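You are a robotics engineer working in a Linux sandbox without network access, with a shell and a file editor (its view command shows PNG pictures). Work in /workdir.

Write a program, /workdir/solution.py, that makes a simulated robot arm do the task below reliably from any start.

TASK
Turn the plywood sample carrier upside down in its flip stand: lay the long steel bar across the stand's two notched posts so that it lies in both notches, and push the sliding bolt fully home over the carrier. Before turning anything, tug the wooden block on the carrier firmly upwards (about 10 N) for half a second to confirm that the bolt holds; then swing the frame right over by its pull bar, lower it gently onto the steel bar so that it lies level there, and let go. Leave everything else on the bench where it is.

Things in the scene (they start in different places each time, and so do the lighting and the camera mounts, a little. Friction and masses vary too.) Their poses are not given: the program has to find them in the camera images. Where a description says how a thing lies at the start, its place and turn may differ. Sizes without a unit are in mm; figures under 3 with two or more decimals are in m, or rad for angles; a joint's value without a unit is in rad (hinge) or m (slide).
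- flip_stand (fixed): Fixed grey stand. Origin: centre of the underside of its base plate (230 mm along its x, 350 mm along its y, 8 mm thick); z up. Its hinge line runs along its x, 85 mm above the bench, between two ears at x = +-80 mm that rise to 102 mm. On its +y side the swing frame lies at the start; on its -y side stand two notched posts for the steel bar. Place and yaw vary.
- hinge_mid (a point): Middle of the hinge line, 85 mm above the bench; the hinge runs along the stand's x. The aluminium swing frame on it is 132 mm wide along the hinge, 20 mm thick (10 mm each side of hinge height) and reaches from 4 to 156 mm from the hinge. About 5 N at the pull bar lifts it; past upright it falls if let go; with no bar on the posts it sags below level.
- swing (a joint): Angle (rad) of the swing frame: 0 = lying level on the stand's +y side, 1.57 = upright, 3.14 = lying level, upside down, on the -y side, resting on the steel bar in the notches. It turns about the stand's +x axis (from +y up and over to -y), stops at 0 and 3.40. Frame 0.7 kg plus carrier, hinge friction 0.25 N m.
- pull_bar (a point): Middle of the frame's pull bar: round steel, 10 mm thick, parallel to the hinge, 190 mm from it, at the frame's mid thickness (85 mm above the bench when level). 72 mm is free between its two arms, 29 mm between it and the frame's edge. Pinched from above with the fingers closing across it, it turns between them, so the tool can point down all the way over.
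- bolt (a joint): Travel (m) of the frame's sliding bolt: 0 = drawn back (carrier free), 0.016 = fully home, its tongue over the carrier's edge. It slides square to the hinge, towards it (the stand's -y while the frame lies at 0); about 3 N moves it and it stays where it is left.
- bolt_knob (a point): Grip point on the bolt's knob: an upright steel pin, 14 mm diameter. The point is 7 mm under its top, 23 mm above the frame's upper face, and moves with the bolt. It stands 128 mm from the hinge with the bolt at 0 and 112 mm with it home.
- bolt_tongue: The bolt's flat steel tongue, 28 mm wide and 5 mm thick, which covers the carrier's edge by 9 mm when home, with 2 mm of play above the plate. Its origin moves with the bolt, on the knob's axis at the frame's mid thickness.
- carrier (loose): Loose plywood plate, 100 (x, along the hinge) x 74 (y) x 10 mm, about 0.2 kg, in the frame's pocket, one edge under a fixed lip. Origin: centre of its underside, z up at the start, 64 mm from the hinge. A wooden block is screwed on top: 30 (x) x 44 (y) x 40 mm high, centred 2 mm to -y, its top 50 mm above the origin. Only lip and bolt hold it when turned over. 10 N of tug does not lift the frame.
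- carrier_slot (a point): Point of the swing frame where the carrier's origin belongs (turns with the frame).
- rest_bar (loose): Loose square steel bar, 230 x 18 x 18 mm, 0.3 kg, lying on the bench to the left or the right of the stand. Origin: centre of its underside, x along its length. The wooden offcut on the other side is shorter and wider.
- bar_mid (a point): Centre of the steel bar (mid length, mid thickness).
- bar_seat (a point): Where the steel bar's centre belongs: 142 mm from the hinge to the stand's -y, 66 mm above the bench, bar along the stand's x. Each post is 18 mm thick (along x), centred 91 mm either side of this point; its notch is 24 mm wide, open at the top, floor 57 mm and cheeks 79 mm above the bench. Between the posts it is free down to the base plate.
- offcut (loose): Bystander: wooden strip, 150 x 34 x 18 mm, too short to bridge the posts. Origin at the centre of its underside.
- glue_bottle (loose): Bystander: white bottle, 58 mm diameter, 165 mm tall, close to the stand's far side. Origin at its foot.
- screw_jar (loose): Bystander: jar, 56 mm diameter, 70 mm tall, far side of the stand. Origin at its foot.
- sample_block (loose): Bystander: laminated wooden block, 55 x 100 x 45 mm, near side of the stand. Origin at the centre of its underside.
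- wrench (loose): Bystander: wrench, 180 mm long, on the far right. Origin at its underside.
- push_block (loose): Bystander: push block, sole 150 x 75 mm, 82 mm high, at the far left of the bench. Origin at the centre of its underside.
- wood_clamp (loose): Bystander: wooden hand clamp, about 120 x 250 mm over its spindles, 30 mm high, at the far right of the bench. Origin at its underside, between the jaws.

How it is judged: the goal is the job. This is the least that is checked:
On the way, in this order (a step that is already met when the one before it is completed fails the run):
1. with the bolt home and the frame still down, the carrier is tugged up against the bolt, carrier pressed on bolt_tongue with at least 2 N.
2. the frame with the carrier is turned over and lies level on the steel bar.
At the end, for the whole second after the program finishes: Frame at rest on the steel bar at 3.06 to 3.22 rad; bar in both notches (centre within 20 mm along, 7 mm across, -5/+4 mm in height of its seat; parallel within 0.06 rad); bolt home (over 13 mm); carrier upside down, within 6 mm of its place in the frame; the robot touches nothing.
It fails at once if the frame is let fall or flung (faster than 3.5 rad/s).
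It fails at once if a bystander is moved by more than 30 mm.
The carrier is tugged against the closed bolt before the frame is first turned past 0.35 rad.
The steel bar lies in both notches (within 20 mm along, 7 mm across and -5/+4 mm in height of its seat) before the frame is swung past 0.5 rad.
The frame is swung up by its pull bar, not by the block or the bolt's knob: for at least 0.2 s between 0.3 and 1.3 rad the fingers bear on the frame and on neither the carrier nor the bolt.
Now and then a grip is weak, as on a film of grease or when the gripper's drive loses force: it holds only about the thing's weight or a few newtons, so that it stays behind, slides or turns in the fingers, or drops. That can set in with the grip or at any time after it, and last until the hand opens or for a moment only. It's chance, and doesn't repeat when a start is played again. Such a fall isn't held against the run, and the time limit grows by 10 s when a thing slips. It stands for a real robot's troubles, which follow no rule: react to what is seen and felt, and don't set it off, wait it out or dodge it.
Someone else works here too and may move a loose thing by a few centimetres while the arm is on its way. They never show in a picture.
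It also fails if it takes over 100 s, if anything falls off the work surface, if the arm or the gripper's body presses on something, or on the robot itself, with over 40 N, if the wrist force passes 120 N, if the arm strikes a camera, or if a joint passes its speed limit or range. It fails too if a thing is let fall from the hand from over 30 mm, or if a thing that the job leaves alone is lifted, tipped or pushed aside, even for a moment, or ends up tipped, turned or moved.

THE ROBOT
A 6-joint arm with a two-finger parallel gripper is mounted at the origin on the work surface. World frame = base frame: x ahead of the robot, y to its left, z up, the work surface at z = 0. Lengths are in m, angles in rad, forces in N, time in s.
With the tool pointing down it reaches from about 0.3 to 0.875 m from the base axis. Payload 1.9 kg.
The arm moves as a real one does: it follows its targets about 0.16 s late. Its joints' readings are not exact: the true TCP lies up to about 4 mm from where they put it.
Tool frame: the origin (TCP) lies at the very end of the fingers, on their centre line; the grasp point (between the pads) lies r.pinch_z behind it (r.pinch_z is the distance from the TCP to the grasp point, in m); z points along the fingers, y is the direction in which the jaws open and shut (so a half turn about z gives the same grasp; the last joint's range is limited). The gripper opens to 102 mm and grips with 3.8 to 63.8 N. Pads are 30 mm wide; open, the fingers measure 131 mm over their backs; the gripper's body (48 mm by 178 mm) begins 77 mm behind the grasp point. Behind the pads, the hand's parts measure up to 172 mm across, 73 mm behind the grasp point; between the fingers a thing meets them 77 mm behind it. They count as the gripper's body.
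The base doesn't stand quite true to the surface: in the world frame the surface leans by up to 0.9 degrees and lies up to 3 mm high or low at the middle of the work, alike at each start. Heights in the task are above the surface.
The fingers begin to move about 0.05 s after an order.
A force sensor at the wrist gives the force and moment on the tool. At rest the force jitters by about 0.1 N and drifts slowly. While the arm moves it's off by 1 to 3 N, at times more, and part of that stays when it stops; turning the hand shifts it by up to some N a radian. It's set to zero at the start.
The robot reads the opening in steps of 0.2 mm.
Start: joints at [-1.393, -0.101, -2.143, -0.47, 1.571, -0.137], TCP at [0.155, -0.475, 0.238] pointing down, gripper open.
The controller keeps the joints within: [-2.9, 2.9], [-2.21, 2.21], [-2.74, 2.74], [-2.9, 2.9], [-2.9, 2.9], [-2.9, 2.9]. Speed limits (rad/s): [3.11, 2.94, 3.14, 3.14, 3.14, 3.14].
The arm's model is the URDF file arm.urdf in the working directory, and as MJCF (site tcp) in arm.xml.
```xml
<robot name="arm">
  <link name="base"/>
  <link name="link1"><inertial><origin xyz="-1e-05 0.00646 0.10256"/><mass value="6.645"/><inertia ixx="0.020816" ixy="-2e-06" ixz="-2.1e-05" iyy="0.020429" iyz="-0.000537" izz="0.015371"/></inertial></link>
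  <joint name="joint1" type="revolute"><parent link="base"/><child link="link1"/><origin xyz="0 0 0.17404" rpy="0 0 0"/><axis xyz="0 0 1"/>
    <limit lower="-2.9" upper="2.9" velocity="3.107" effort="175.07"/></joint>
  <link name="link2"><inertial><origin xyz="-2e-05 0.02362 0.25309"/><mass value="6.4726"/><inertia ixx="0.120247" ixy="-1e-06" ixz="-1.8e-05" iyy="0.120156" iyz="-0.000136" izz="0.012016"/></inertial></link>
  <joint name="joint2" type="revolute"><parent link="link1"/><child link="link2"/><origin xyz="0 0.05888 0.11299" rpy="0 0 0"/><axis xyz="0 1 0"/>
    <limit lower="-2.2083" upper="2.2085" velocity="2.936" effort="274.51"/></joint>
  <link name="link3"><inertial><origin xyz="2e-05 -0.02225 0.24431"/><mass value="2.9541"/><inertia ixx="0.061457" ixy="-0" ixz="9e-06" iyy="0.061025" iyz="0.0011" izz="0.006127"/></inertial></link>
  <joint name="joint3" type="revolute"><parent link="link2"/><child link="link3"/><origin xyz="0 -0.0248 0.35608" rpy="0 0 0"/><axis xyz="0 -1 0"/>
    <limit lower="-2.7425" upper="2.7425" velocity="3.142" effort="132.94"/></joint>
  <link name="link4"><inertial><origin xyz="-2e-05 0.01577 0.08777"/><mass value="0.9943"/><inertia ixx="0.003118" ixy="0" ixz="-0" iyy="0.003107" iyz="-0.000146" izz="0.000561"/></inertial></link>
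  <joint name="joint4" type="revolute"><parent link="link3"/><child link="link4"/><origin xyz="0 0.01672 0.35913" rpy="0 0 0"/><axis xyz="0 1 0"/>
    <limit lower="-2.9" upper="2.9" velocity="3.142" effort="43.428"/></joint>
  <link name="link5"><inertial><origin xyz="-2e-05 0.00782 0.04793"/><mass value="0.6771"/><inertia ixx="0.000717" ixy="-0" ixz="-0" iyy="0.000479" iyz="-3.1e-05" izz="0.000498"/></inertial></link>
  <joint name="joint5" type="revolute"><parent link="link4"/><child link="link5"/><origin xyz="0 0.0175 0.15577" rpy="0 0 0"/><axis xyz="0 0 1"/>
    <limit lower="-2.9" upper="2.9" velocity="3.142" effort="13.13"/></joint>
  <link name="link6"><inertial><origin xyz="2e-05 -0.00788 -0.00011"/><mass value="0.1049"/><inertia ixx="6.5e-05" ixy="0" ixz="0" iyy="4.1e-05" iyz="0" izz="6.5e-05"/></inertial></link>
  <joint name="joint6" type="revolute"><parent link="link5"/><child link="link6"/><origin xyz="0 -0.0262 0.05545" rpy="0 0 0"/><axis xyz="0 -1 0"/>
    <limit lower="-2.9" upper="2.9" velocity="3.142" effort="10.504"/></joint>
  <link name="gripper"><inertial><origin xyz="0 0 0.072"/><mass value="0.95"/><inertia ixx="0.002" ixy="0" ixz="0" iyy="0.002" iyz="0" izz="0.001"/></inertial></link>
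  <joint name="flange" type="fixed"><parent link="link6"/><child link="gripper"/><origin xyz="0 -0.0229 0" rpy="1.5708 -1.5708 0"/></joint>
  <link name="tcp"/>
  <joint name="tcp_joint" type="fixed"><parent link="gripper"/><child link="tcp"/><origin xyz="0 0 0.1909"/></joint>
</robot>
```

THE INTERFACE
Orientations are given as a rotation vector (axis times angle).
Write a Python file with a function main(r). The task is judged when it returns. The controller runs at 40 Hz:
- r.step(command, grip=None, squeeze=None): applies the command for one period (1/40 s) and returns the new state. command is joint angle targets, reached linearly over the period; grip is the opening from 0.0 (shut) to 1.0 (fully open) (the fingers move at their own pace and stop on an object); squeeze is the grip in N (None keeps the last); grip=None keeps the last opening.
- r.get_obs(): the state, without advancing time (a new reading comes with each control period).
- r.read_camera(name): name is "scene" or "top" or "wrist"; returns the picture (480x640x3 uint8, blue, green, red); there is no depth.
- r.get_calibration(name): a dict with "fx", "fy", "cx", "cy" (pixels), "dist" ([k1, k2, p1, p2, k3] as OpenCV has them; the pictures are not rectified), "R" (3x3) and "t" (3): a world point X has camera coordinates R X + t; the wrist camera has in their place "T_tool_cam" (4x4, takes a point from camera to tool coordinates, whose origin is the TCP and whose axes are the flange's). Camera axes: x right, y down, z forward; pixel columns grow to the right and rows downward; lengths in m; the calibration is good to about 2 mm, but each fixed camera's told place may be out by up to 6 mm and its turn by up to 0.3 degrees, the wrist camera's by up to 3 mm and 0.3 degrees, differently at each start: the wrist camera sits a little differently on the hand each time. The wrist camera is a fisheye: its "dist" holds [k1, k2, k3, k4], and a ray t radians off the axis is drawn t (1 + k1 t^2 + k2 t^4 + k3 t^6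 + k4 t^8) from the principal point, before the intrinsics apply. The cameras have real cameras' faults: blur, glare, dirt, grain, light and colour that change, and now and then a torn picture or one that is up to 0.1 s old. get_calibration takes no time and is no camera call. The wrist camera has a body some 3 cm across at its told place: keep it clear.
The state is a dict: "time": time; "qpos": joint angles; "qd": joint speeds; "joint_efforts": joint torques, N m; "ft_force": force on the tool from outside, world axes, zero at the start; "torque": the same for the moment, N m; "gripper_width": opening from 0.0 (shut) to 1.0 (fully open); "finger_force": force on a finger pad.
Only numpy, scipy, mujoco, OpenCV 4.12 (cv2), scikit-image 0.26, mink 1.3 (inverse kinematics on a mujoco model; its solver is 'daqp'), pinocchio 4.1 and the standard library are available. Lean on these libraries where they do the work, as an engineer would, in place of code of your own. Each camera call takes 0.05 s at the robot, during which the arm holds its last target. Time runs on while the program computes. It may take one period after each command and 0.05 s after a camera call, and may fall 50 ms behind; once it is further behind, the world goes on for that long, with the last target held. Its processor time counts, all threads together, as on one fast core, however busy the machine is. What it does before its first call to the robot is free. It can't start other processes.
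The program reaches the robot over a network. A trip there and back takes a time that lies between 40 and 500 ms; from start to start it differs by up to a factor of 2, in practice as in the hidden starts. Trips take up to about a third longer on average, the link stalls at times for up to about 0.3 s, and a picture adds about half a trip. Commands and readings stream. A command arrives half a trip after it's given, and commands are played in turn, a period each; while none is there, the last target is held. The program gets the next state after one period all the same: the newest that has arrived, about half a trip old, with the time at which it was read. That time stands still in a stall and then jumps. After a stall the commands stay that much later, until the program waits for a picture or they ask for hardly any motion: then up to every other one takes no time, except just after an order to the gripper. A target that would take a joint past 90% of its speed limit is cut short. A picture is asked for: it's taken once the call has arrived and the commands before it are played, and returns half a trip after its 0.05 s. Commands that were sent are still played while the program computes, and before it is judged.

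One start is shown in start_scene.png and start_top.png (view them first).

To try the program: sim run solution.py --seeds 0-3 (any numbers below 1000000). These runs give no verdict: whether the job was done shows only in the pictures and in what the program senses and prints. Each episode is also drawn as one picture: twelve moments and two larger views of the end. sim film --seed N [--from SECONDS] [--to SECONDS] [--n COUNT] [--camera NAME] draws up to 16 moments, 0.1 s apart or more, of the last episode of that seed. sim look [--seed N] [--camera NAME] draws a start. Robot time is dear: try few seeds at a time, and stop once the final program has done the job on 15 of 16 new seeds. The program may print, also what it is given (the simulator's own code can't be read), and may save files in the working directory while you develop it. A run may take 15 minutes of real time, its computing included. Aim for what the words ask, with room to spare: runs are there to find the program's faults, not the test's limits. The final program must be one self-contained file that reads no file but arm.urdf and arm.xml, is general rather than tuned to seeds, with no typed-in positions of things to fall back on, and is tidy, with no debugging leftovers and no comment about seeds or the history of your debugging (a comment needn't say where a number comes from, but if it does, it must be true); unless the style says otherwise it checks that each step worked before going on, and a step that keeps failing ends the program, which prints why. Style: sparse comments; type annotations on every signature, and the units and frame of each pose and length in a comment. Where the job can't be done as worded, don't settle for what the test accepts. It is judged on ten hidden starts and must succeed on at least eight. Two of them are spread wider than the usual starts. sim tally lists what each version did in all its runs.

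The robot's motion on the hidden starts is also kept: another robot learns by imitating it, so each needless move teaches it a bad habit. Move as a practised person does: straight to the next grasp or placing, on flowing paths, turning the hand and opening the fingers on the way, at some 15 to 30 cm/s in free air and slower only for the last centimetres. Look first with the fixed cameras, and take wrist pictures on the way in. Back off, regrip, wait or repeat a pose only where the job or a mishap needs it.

View /workdir/start_scene.png

View /workdir/start_top.png

```bash
cd /workdir; ls -la; cat arm.xml; sim --help; sim run --help; sim look --help; sim film --help; nproc
```

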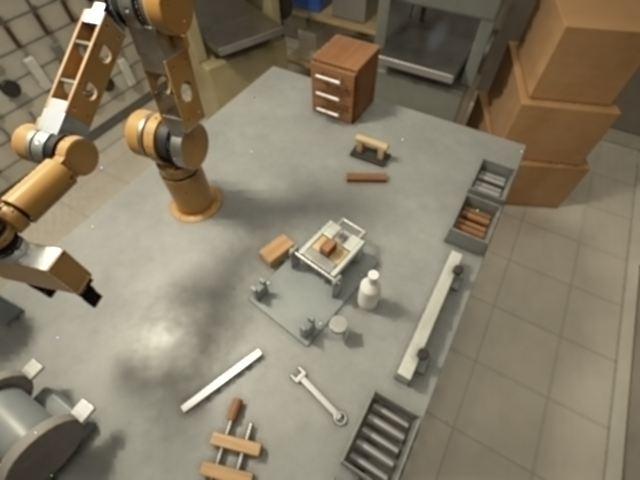

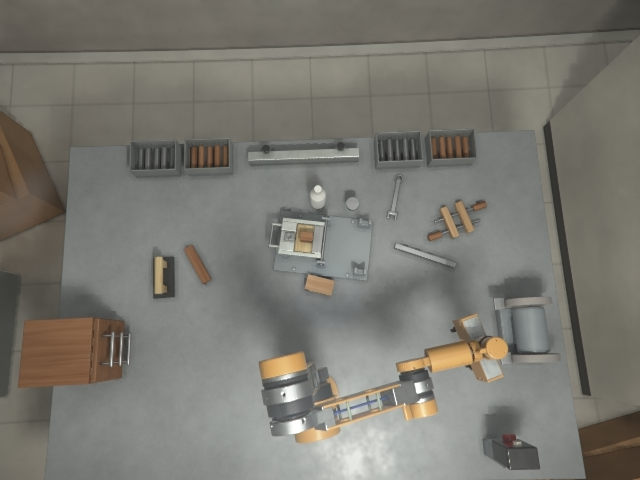

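```text
total 636
drwxr-xr-x  3 agent agent   4096 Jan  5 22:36 .
drwxr-xr-x 23 root  root    4096 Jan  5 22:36 ..
-rw-r--r--  1 agent agent   3054 Jan  1  1970 arm.urdf
-rw-r--r--  1 agent agent   2091 Jan  1  1970 arm.xml
drwxr-xr-x  2 agent agent   4096 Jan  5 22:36 pics
-rw-r--r--  1 agent agent 336774 Jan  1  1970 start_scene.png
-rw-r--r--  1 agent agent 290215 Jan  1  1970 start_top.png
<mujoco model="arm">
  <compiler angle="radian" eulerseq="XYZ"/>
  <worldbody>
    <body name="link1" pos="0 0 0.17404" euler="0 0 0">
      <joint name="joint1" axis="0 0 1" range="-2.9 2.9" armature="6.65"/>
      <inertial pos="-1e-05 0.00646 0.10256" mass="6.645" fullinertia="0.020816 0.020429 0.015371 -2e-06 -2.1e-05 -0.000537"/>
      <body name="link2" pos="0 0.05888 0.11299" euler="0 0 0">
        <joint name="joint2" axis="0 1 0" range="-2.2083 2.2085" armature="11.3"/>
        <inertial pos="-2e-05 0.02362 0.25309" mass="6.4726" fullinertia="0.120247 0.120156 0.012016 -1e-06 -1.8e-05 -0.000136"/>
        <body name="link3" pos="0 -0.0248 0.35608" euler="0 0 0">
          <joint name="joint3" axis="0 -1 0" range="-2.7425 2.7425" armature="2.36"/>
          <inertial pos="2e-05 -0.02225 0.24431" mass="2.9541" fullinertia="0.061457 0.061025 0.006127 -0 9e-06 0.0011"/>
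          <body name="link4" pos="0 0.01672 0.35913" euler="0 0 0">
            <joint name="joint4" axis="0 1 0" range="-2.9 2.9" armature="0.246"/>
            <inertial pos="-2e-05 0.01577 0.08777" mass="0.9943" fullinertia="0.003118 0.003107 0.000561 0 -0 -0.000146"/>
            <body name="link5" pos="0 0.0175 0.15577" euler="0 0 0">
              <joint name="joint5" axis="0 0 1" range="-2.9 2.9" armature="0.0996"/>
              <inertial pos="-2e-05 0.00782 0.04793" mass="0.6771" fullinertia="0.000717 0.000479 0.000498 -0 -0 -3.1e-05"/>
              <body name="link6" pos="0 -0.0262 0.05545" euler="0 0 0">
                <joint name="joint6" axis="0 -1 0" range="-2.9 2.9" armature="0.0619"/>
                <inertial pos="2e-05 -0.00788 -0.00011" mass="0.1049" fullinertia="6.5e-05 4.1e-05 6.5e-05 0 0 0"/>
                <body name="gripper" pos="0 -0.0229 0" euler="1.5708 -1.5708 0">
                  <inertial pos="0 0 0.072" mass="0.95" diaginertia="0.002 0.002 0.001"/>
                  <site name="tcp" pos="0 0 0.1909"/>
                </body>
              </body>
            </body>
          </body>
        </body>
      </body>
    </body>
  </worldbody>
</mujoco>usage: sim [-h] {run,look,film,tally} ...

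positional arguments:
  {run,look,film,tally}

options:
  -h, --help            show this help message and exit
usage: sim run [-h] [--seeds SEEDS] [--film] program

positional arguments:
  program

options:
  -h, --help     show this help message and exit
  --seeds SEEDS
  --film
usage: sim look [-h] [--seed SEED] [--camera CAMERA]

options:
  -h, --help       show this help message and exit
  --seed SEED
  --camera CAMERA
usage: sim film [-h] [--seed SEED] [--from START] [--to STOP] [--n N]
                [--camera CAMERA]

options:
  -h, --help       show this help message and exit
  --seed SEED
  --from START
  --to STOP
  --n N
  --camera CAMERA
4
```

```bash
cd /workdir; sim look --seed 1; sim look --seed 1 --camera wrist; sim look --seed 1 --camera top; ls pics; mkdir -p dev data
cat > dev/probe0.py <<'E'
import numpy as np, cv2, pickle, time
def main(r):
    d={}
    for n in ("scene","top","wrist"):
        d[n]=(r.get_calibration(n), [r.read_camera(n) for _ in range(2)])
        print(n,d[n][0], r.get_obs()['time'])
    print(r.get_obs(), r.pinch_z, [a for a in dir(r) if a[0]!='_'])
    pickle.dump(d,open('/workdir/data/p0_%d.pkl'%(time.time()*1000),'wb'))
E
sim run dev/probe0.py --seeds 0; ls data pics
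```

```text
picture: /workdir/pics/look_1.png
picture: /workdir/pics/look_2.png
picture: /workdir/pics/look_3.png
look_1.png
look_2.png
look_3.png
seed 0: ran (2.62 s)
  peaks (forces smoothed over 0.04 s; joint_speed as a share of its limit): {'wrist_N': 0.04, 'joint_speed': 0.0}
  printed:
    scene {'fx': 349.69333333333327, 'fy': 349.48, 'cx': 320.84666666666664, 'cy': 244.40666666666667, 'dist': array([0., 0., 0., 0., 0.]), 'R': array([[ 0.84940537,  0.5276905 , -0.00729725],
           [ 0.43954788, -0.7150426 , -0.54360992],
           [-0.29207564,  0.45853769, -0.83930626]]), 't': array([-0.44012866, -0.1938952 ,  1.30532924])} 0.375
    top {'fx': 500.2, 'fy': 500.2, 'cx': 316.6, 'cy': 238.5, 'dist': array([0.069, 0.   , 0.   , 0.   , 0.   ]), 'R': array([[-0.01853365, -0.99981487, -0.00517004],
           [-0.97790525,  0.01920392, -0.20816467],
           [ 0.20822542,  0.00119776, -0.97808013]]), 't': array([-0.01858043,  0.54935349,  1.75038822])} 0.825
    wrist {'fx': 298.772, 'fy': 298.904, 'cx': 315.316, 'cy': 249.78400000000002, 'dist': array([-0.0191 , -0.01028,  0.00815, -0.00302]), 'T_tool_cam': array([[-4.63265907e-05, -9.66464650e-01, -2.56799686e-01,
             7.49969268e-02],
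           [ 9.99999950e-01,  3.53496999e-05, -3.13438170e-04,
            -7.31142465e-03],
           [ 3.12004703e-04, -2.56799688e-01,  9.66464600e-01,
            -1.70626791e-01],
           [ 0.00000000e+00,  0.00000000e+00,  0.00000000e+00,
             1.00000000e+00]])} 1.25
    {'time': 1.25, 'qpos': array([-1.39300211, -0.10090778, -2.142603  , -0.46979635,  1.57079574,
           -0.13699958]), 'qd': array([0.00032624, 0.00283331, 0.00066191, 0.00016969, 0.0025371 ,
           0.00095867]), 'joint_efforts': array([  0.16288716, -15.34989773,  21.22079262,  -4.53221377,
            -0.10784576,   0.05164487]), 'ft_force': array([-0.02070941, -0.00523455, -0.03910968]), 'torque': array([-0.01538574,  0.00369734, -0.00110234]), 'finger_force': 0.0, 'gripper_width': 0.9996076892899176} 0.0115 ['MotionError', 'get_calibration', 'get_obs', 'pinch_z', 'read_camera', 'step']
1 run
data:
p0_1799188603455.pkl

pics:
look_1.png
look_2.png
look_3.png
```

View /workdir/pics/look_1.png

View /workdir/pics/look_2.png

View /workdir/pics/look_3.png

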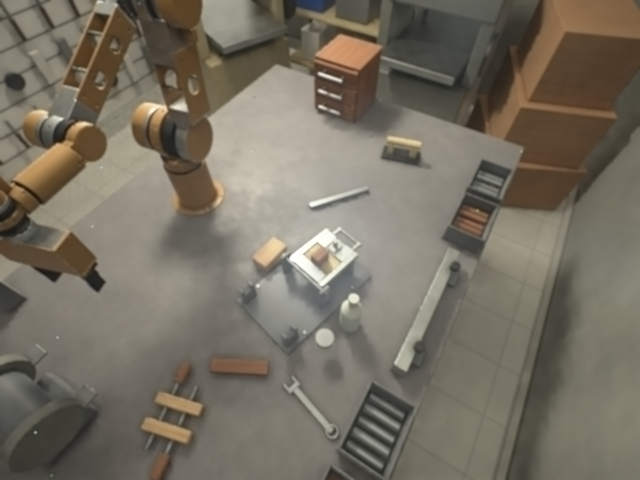

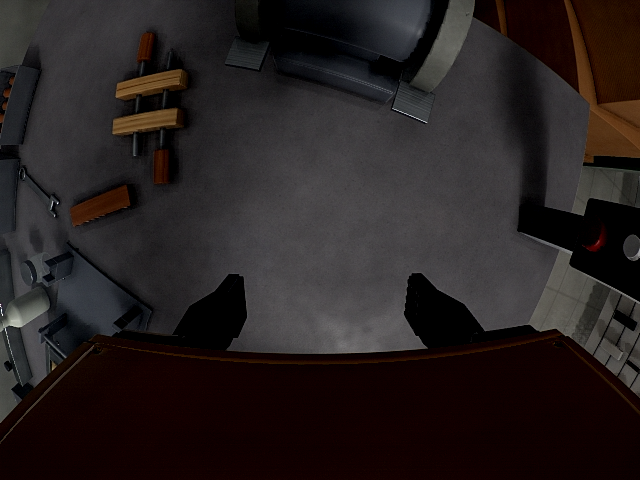

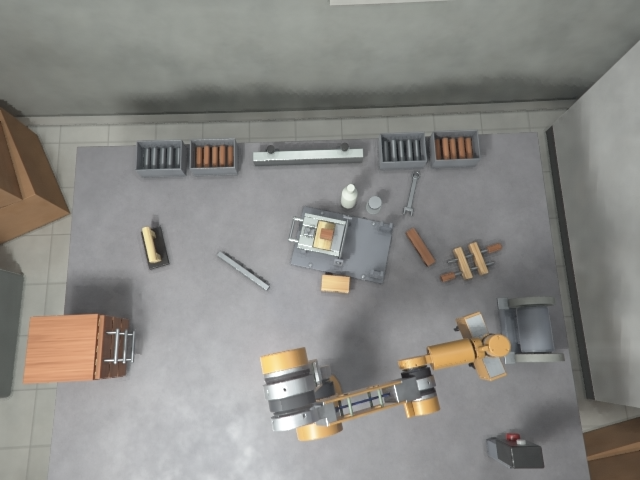

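```bash
cd /workdir; mkdir -p looks; time for s in $(seq 0 23); do for c in top scene; do p=$(sim look --seed $s --camera $c | awk '{print $2}'); mv $p looks/${c}_$s.png; done; done
cat > dev/mont.py <<'E'
import cv2,numpy as np
ims=[cv2.imread(f'looks/top_{s}.png')[140:340,130:530] for s in range(24)]
cv2.imwrite('pics/m_top.png',np.vstack([np.hstack(ims[i*4:i*4+4]) for i in range(6)]))
ims=[cv2.imread(f'looks/scene_{s}.png')[130:450,130:450] for s in range(20)]
cv2.imwrite('pics/m_scene.png',np.vstack([np.hstack(ims[i*5:i*5+5]) for i in range(4)]))
E
python3 dev/mont.py
```

View /workdir/pics/m_top.png

View /workdir/pics/m_scene.png

```text

real	0m59.509s
user	0m1.408s
sys	0m0.257s
```

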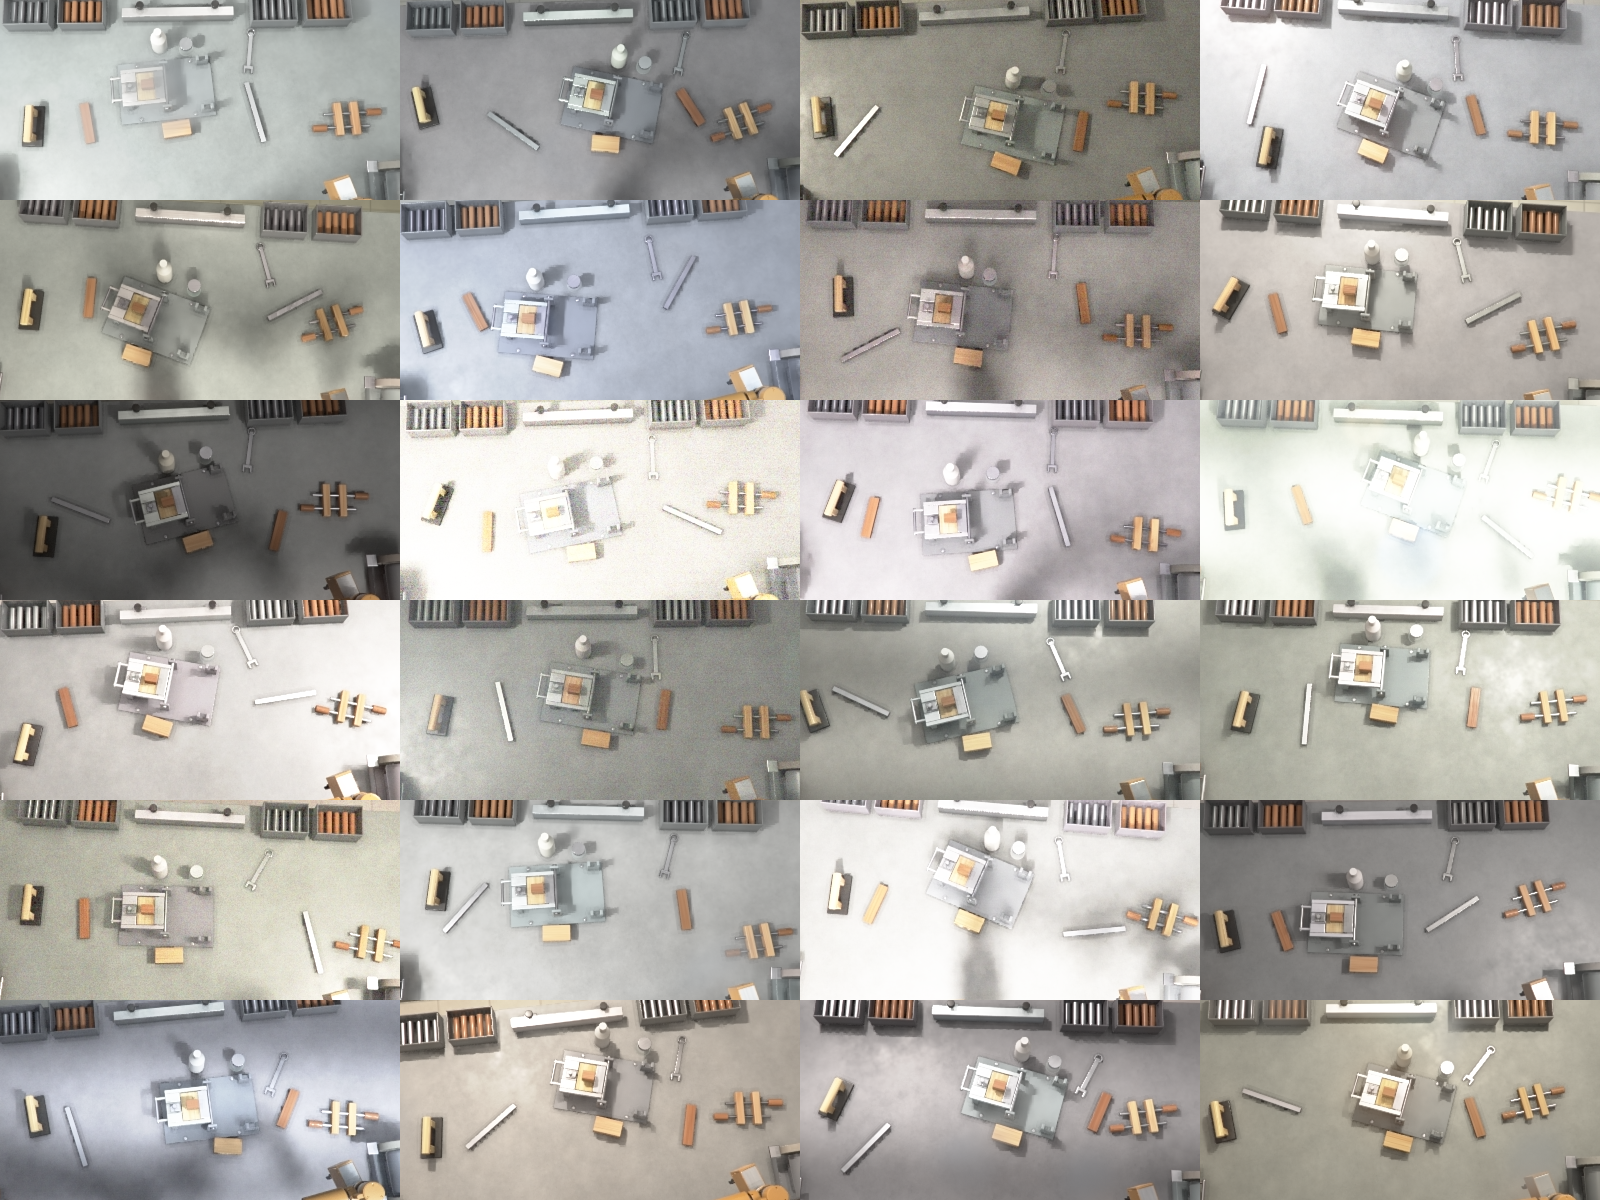

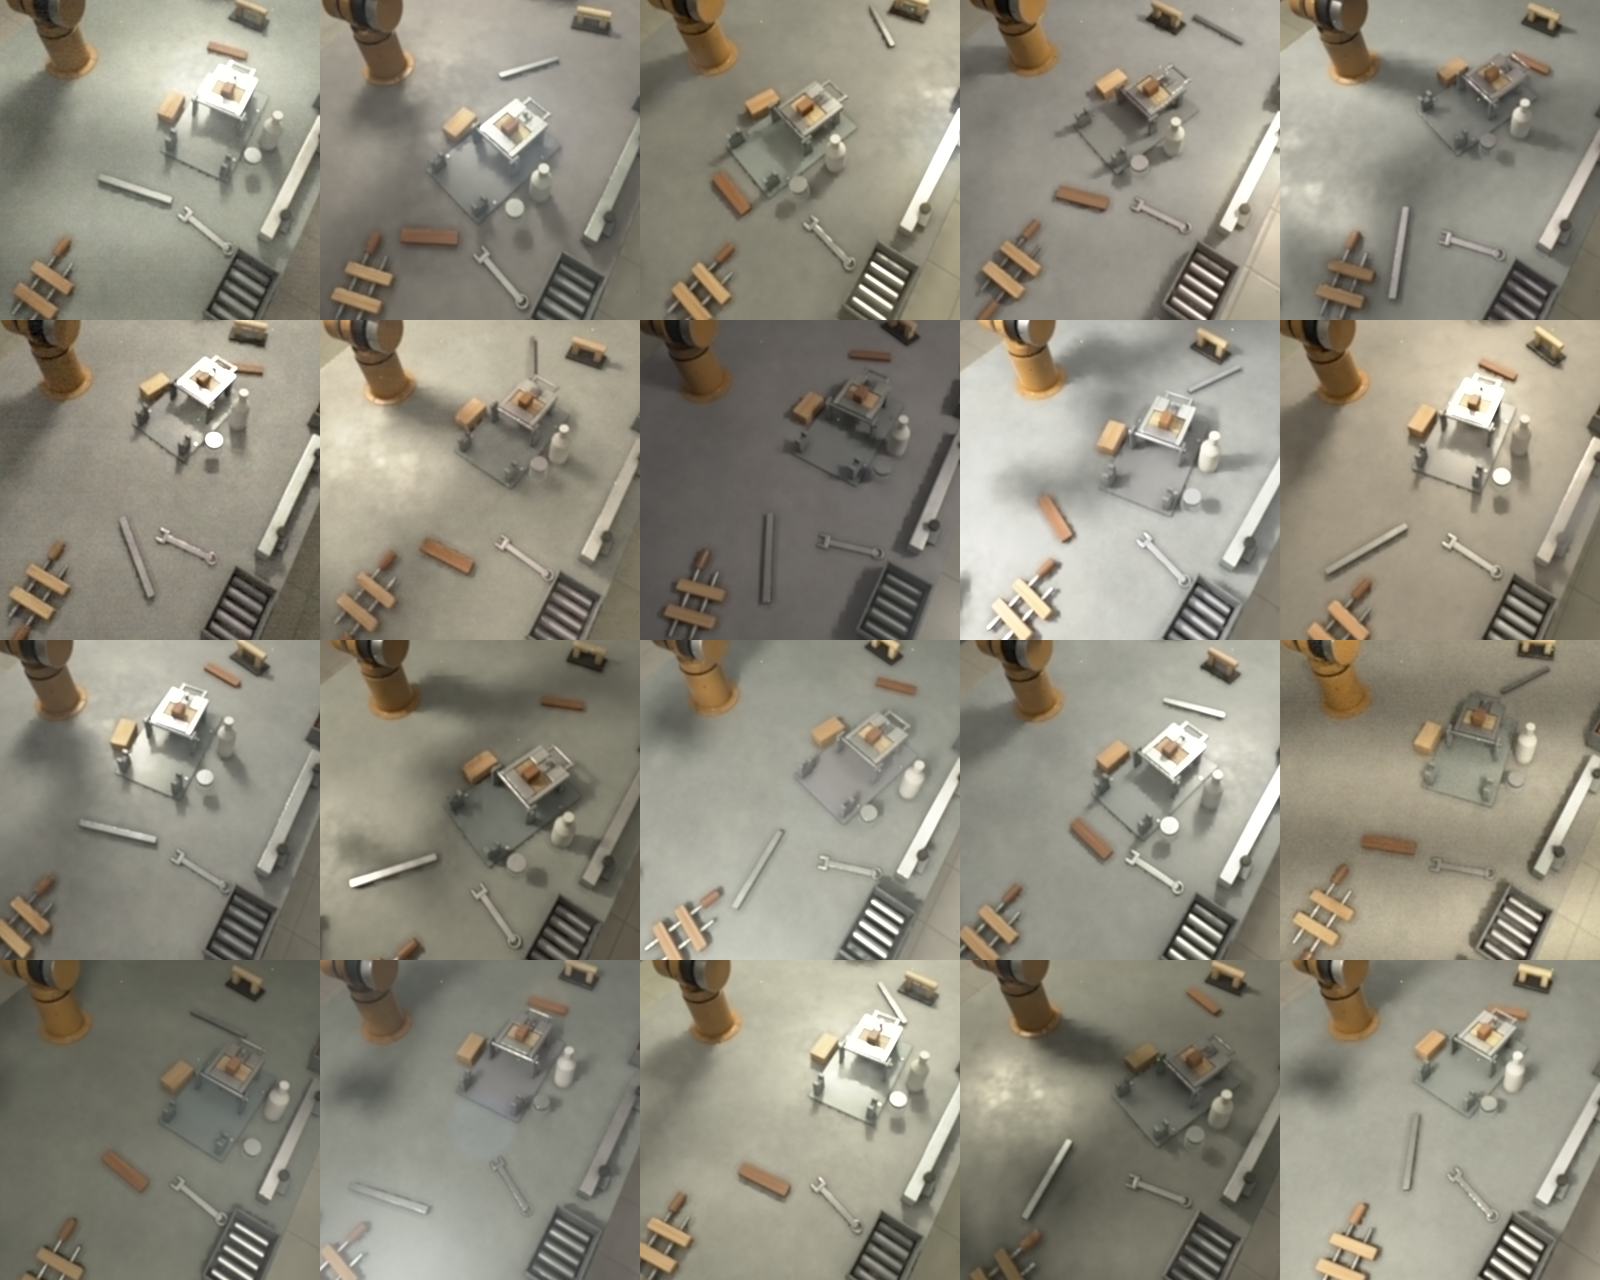

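```bash
cd /workdir; cat > dev/bp.py <<'E'
import pickle,glob,numpy as np,cv2
d=pickle.load(open(glob.glob('data/p0_*')[0],'rb'))
c,ims=d['top']
K=np.array([[c['fx'],0,c['cx']],[0,c['fy'],c['cy']],[0,0,1]])
def bp(u,v,z):
    n=cv2.undistortPoints(np.array([[[u,v]]],float),K,c['dist'])[0,0]
    o=-c['R'].T@c['t'];r=c['R'].T@np.r_[n,1];return o+r*(z-o[2])/r[2]
print(bp(242,229,.085),bp(336,249,.07),bp(331,199,.07),bp(378,223,.018),bp(393,281,.018))
cv2.imwrite('pics/a.png',np.vstack([cv2.resize(ims[0][160:300,200:420],None,fx=5,fy=5,interpolation=cv2.INTER_CUBIC),cv2.resize(d['scene'][1][0][180:320,230:450],None,fx=5,fy=5,interpolation=cv2.INTER_CUBIC)]))
E
python3 dev/bp.py; python3 -c "import mink,mujoco,matplotlib;print(mujoco.__version__)"
```

View /workdir/pics/a.png

```text
[0.58300805 0.23660639 0.085     ] [ 0.50658638 -0.09765913  0.07      ] [ 0.69259412 -0.0843375   0.07      ] [ 0.61173485 -0.25810586  0.018     ] [ 0.39465862 -0.30262319  0.018     ]
Traceback (most recent call last):
  File "<string>", line 1, in <module>
    import mink,mujoco,matplotlib;print(mujoco.__version__)
    ^^^^^^^^^^^^^^^^^^^^^^^^^^^^^
ModuleNotFoundError: No module named 'matplotlib'
```

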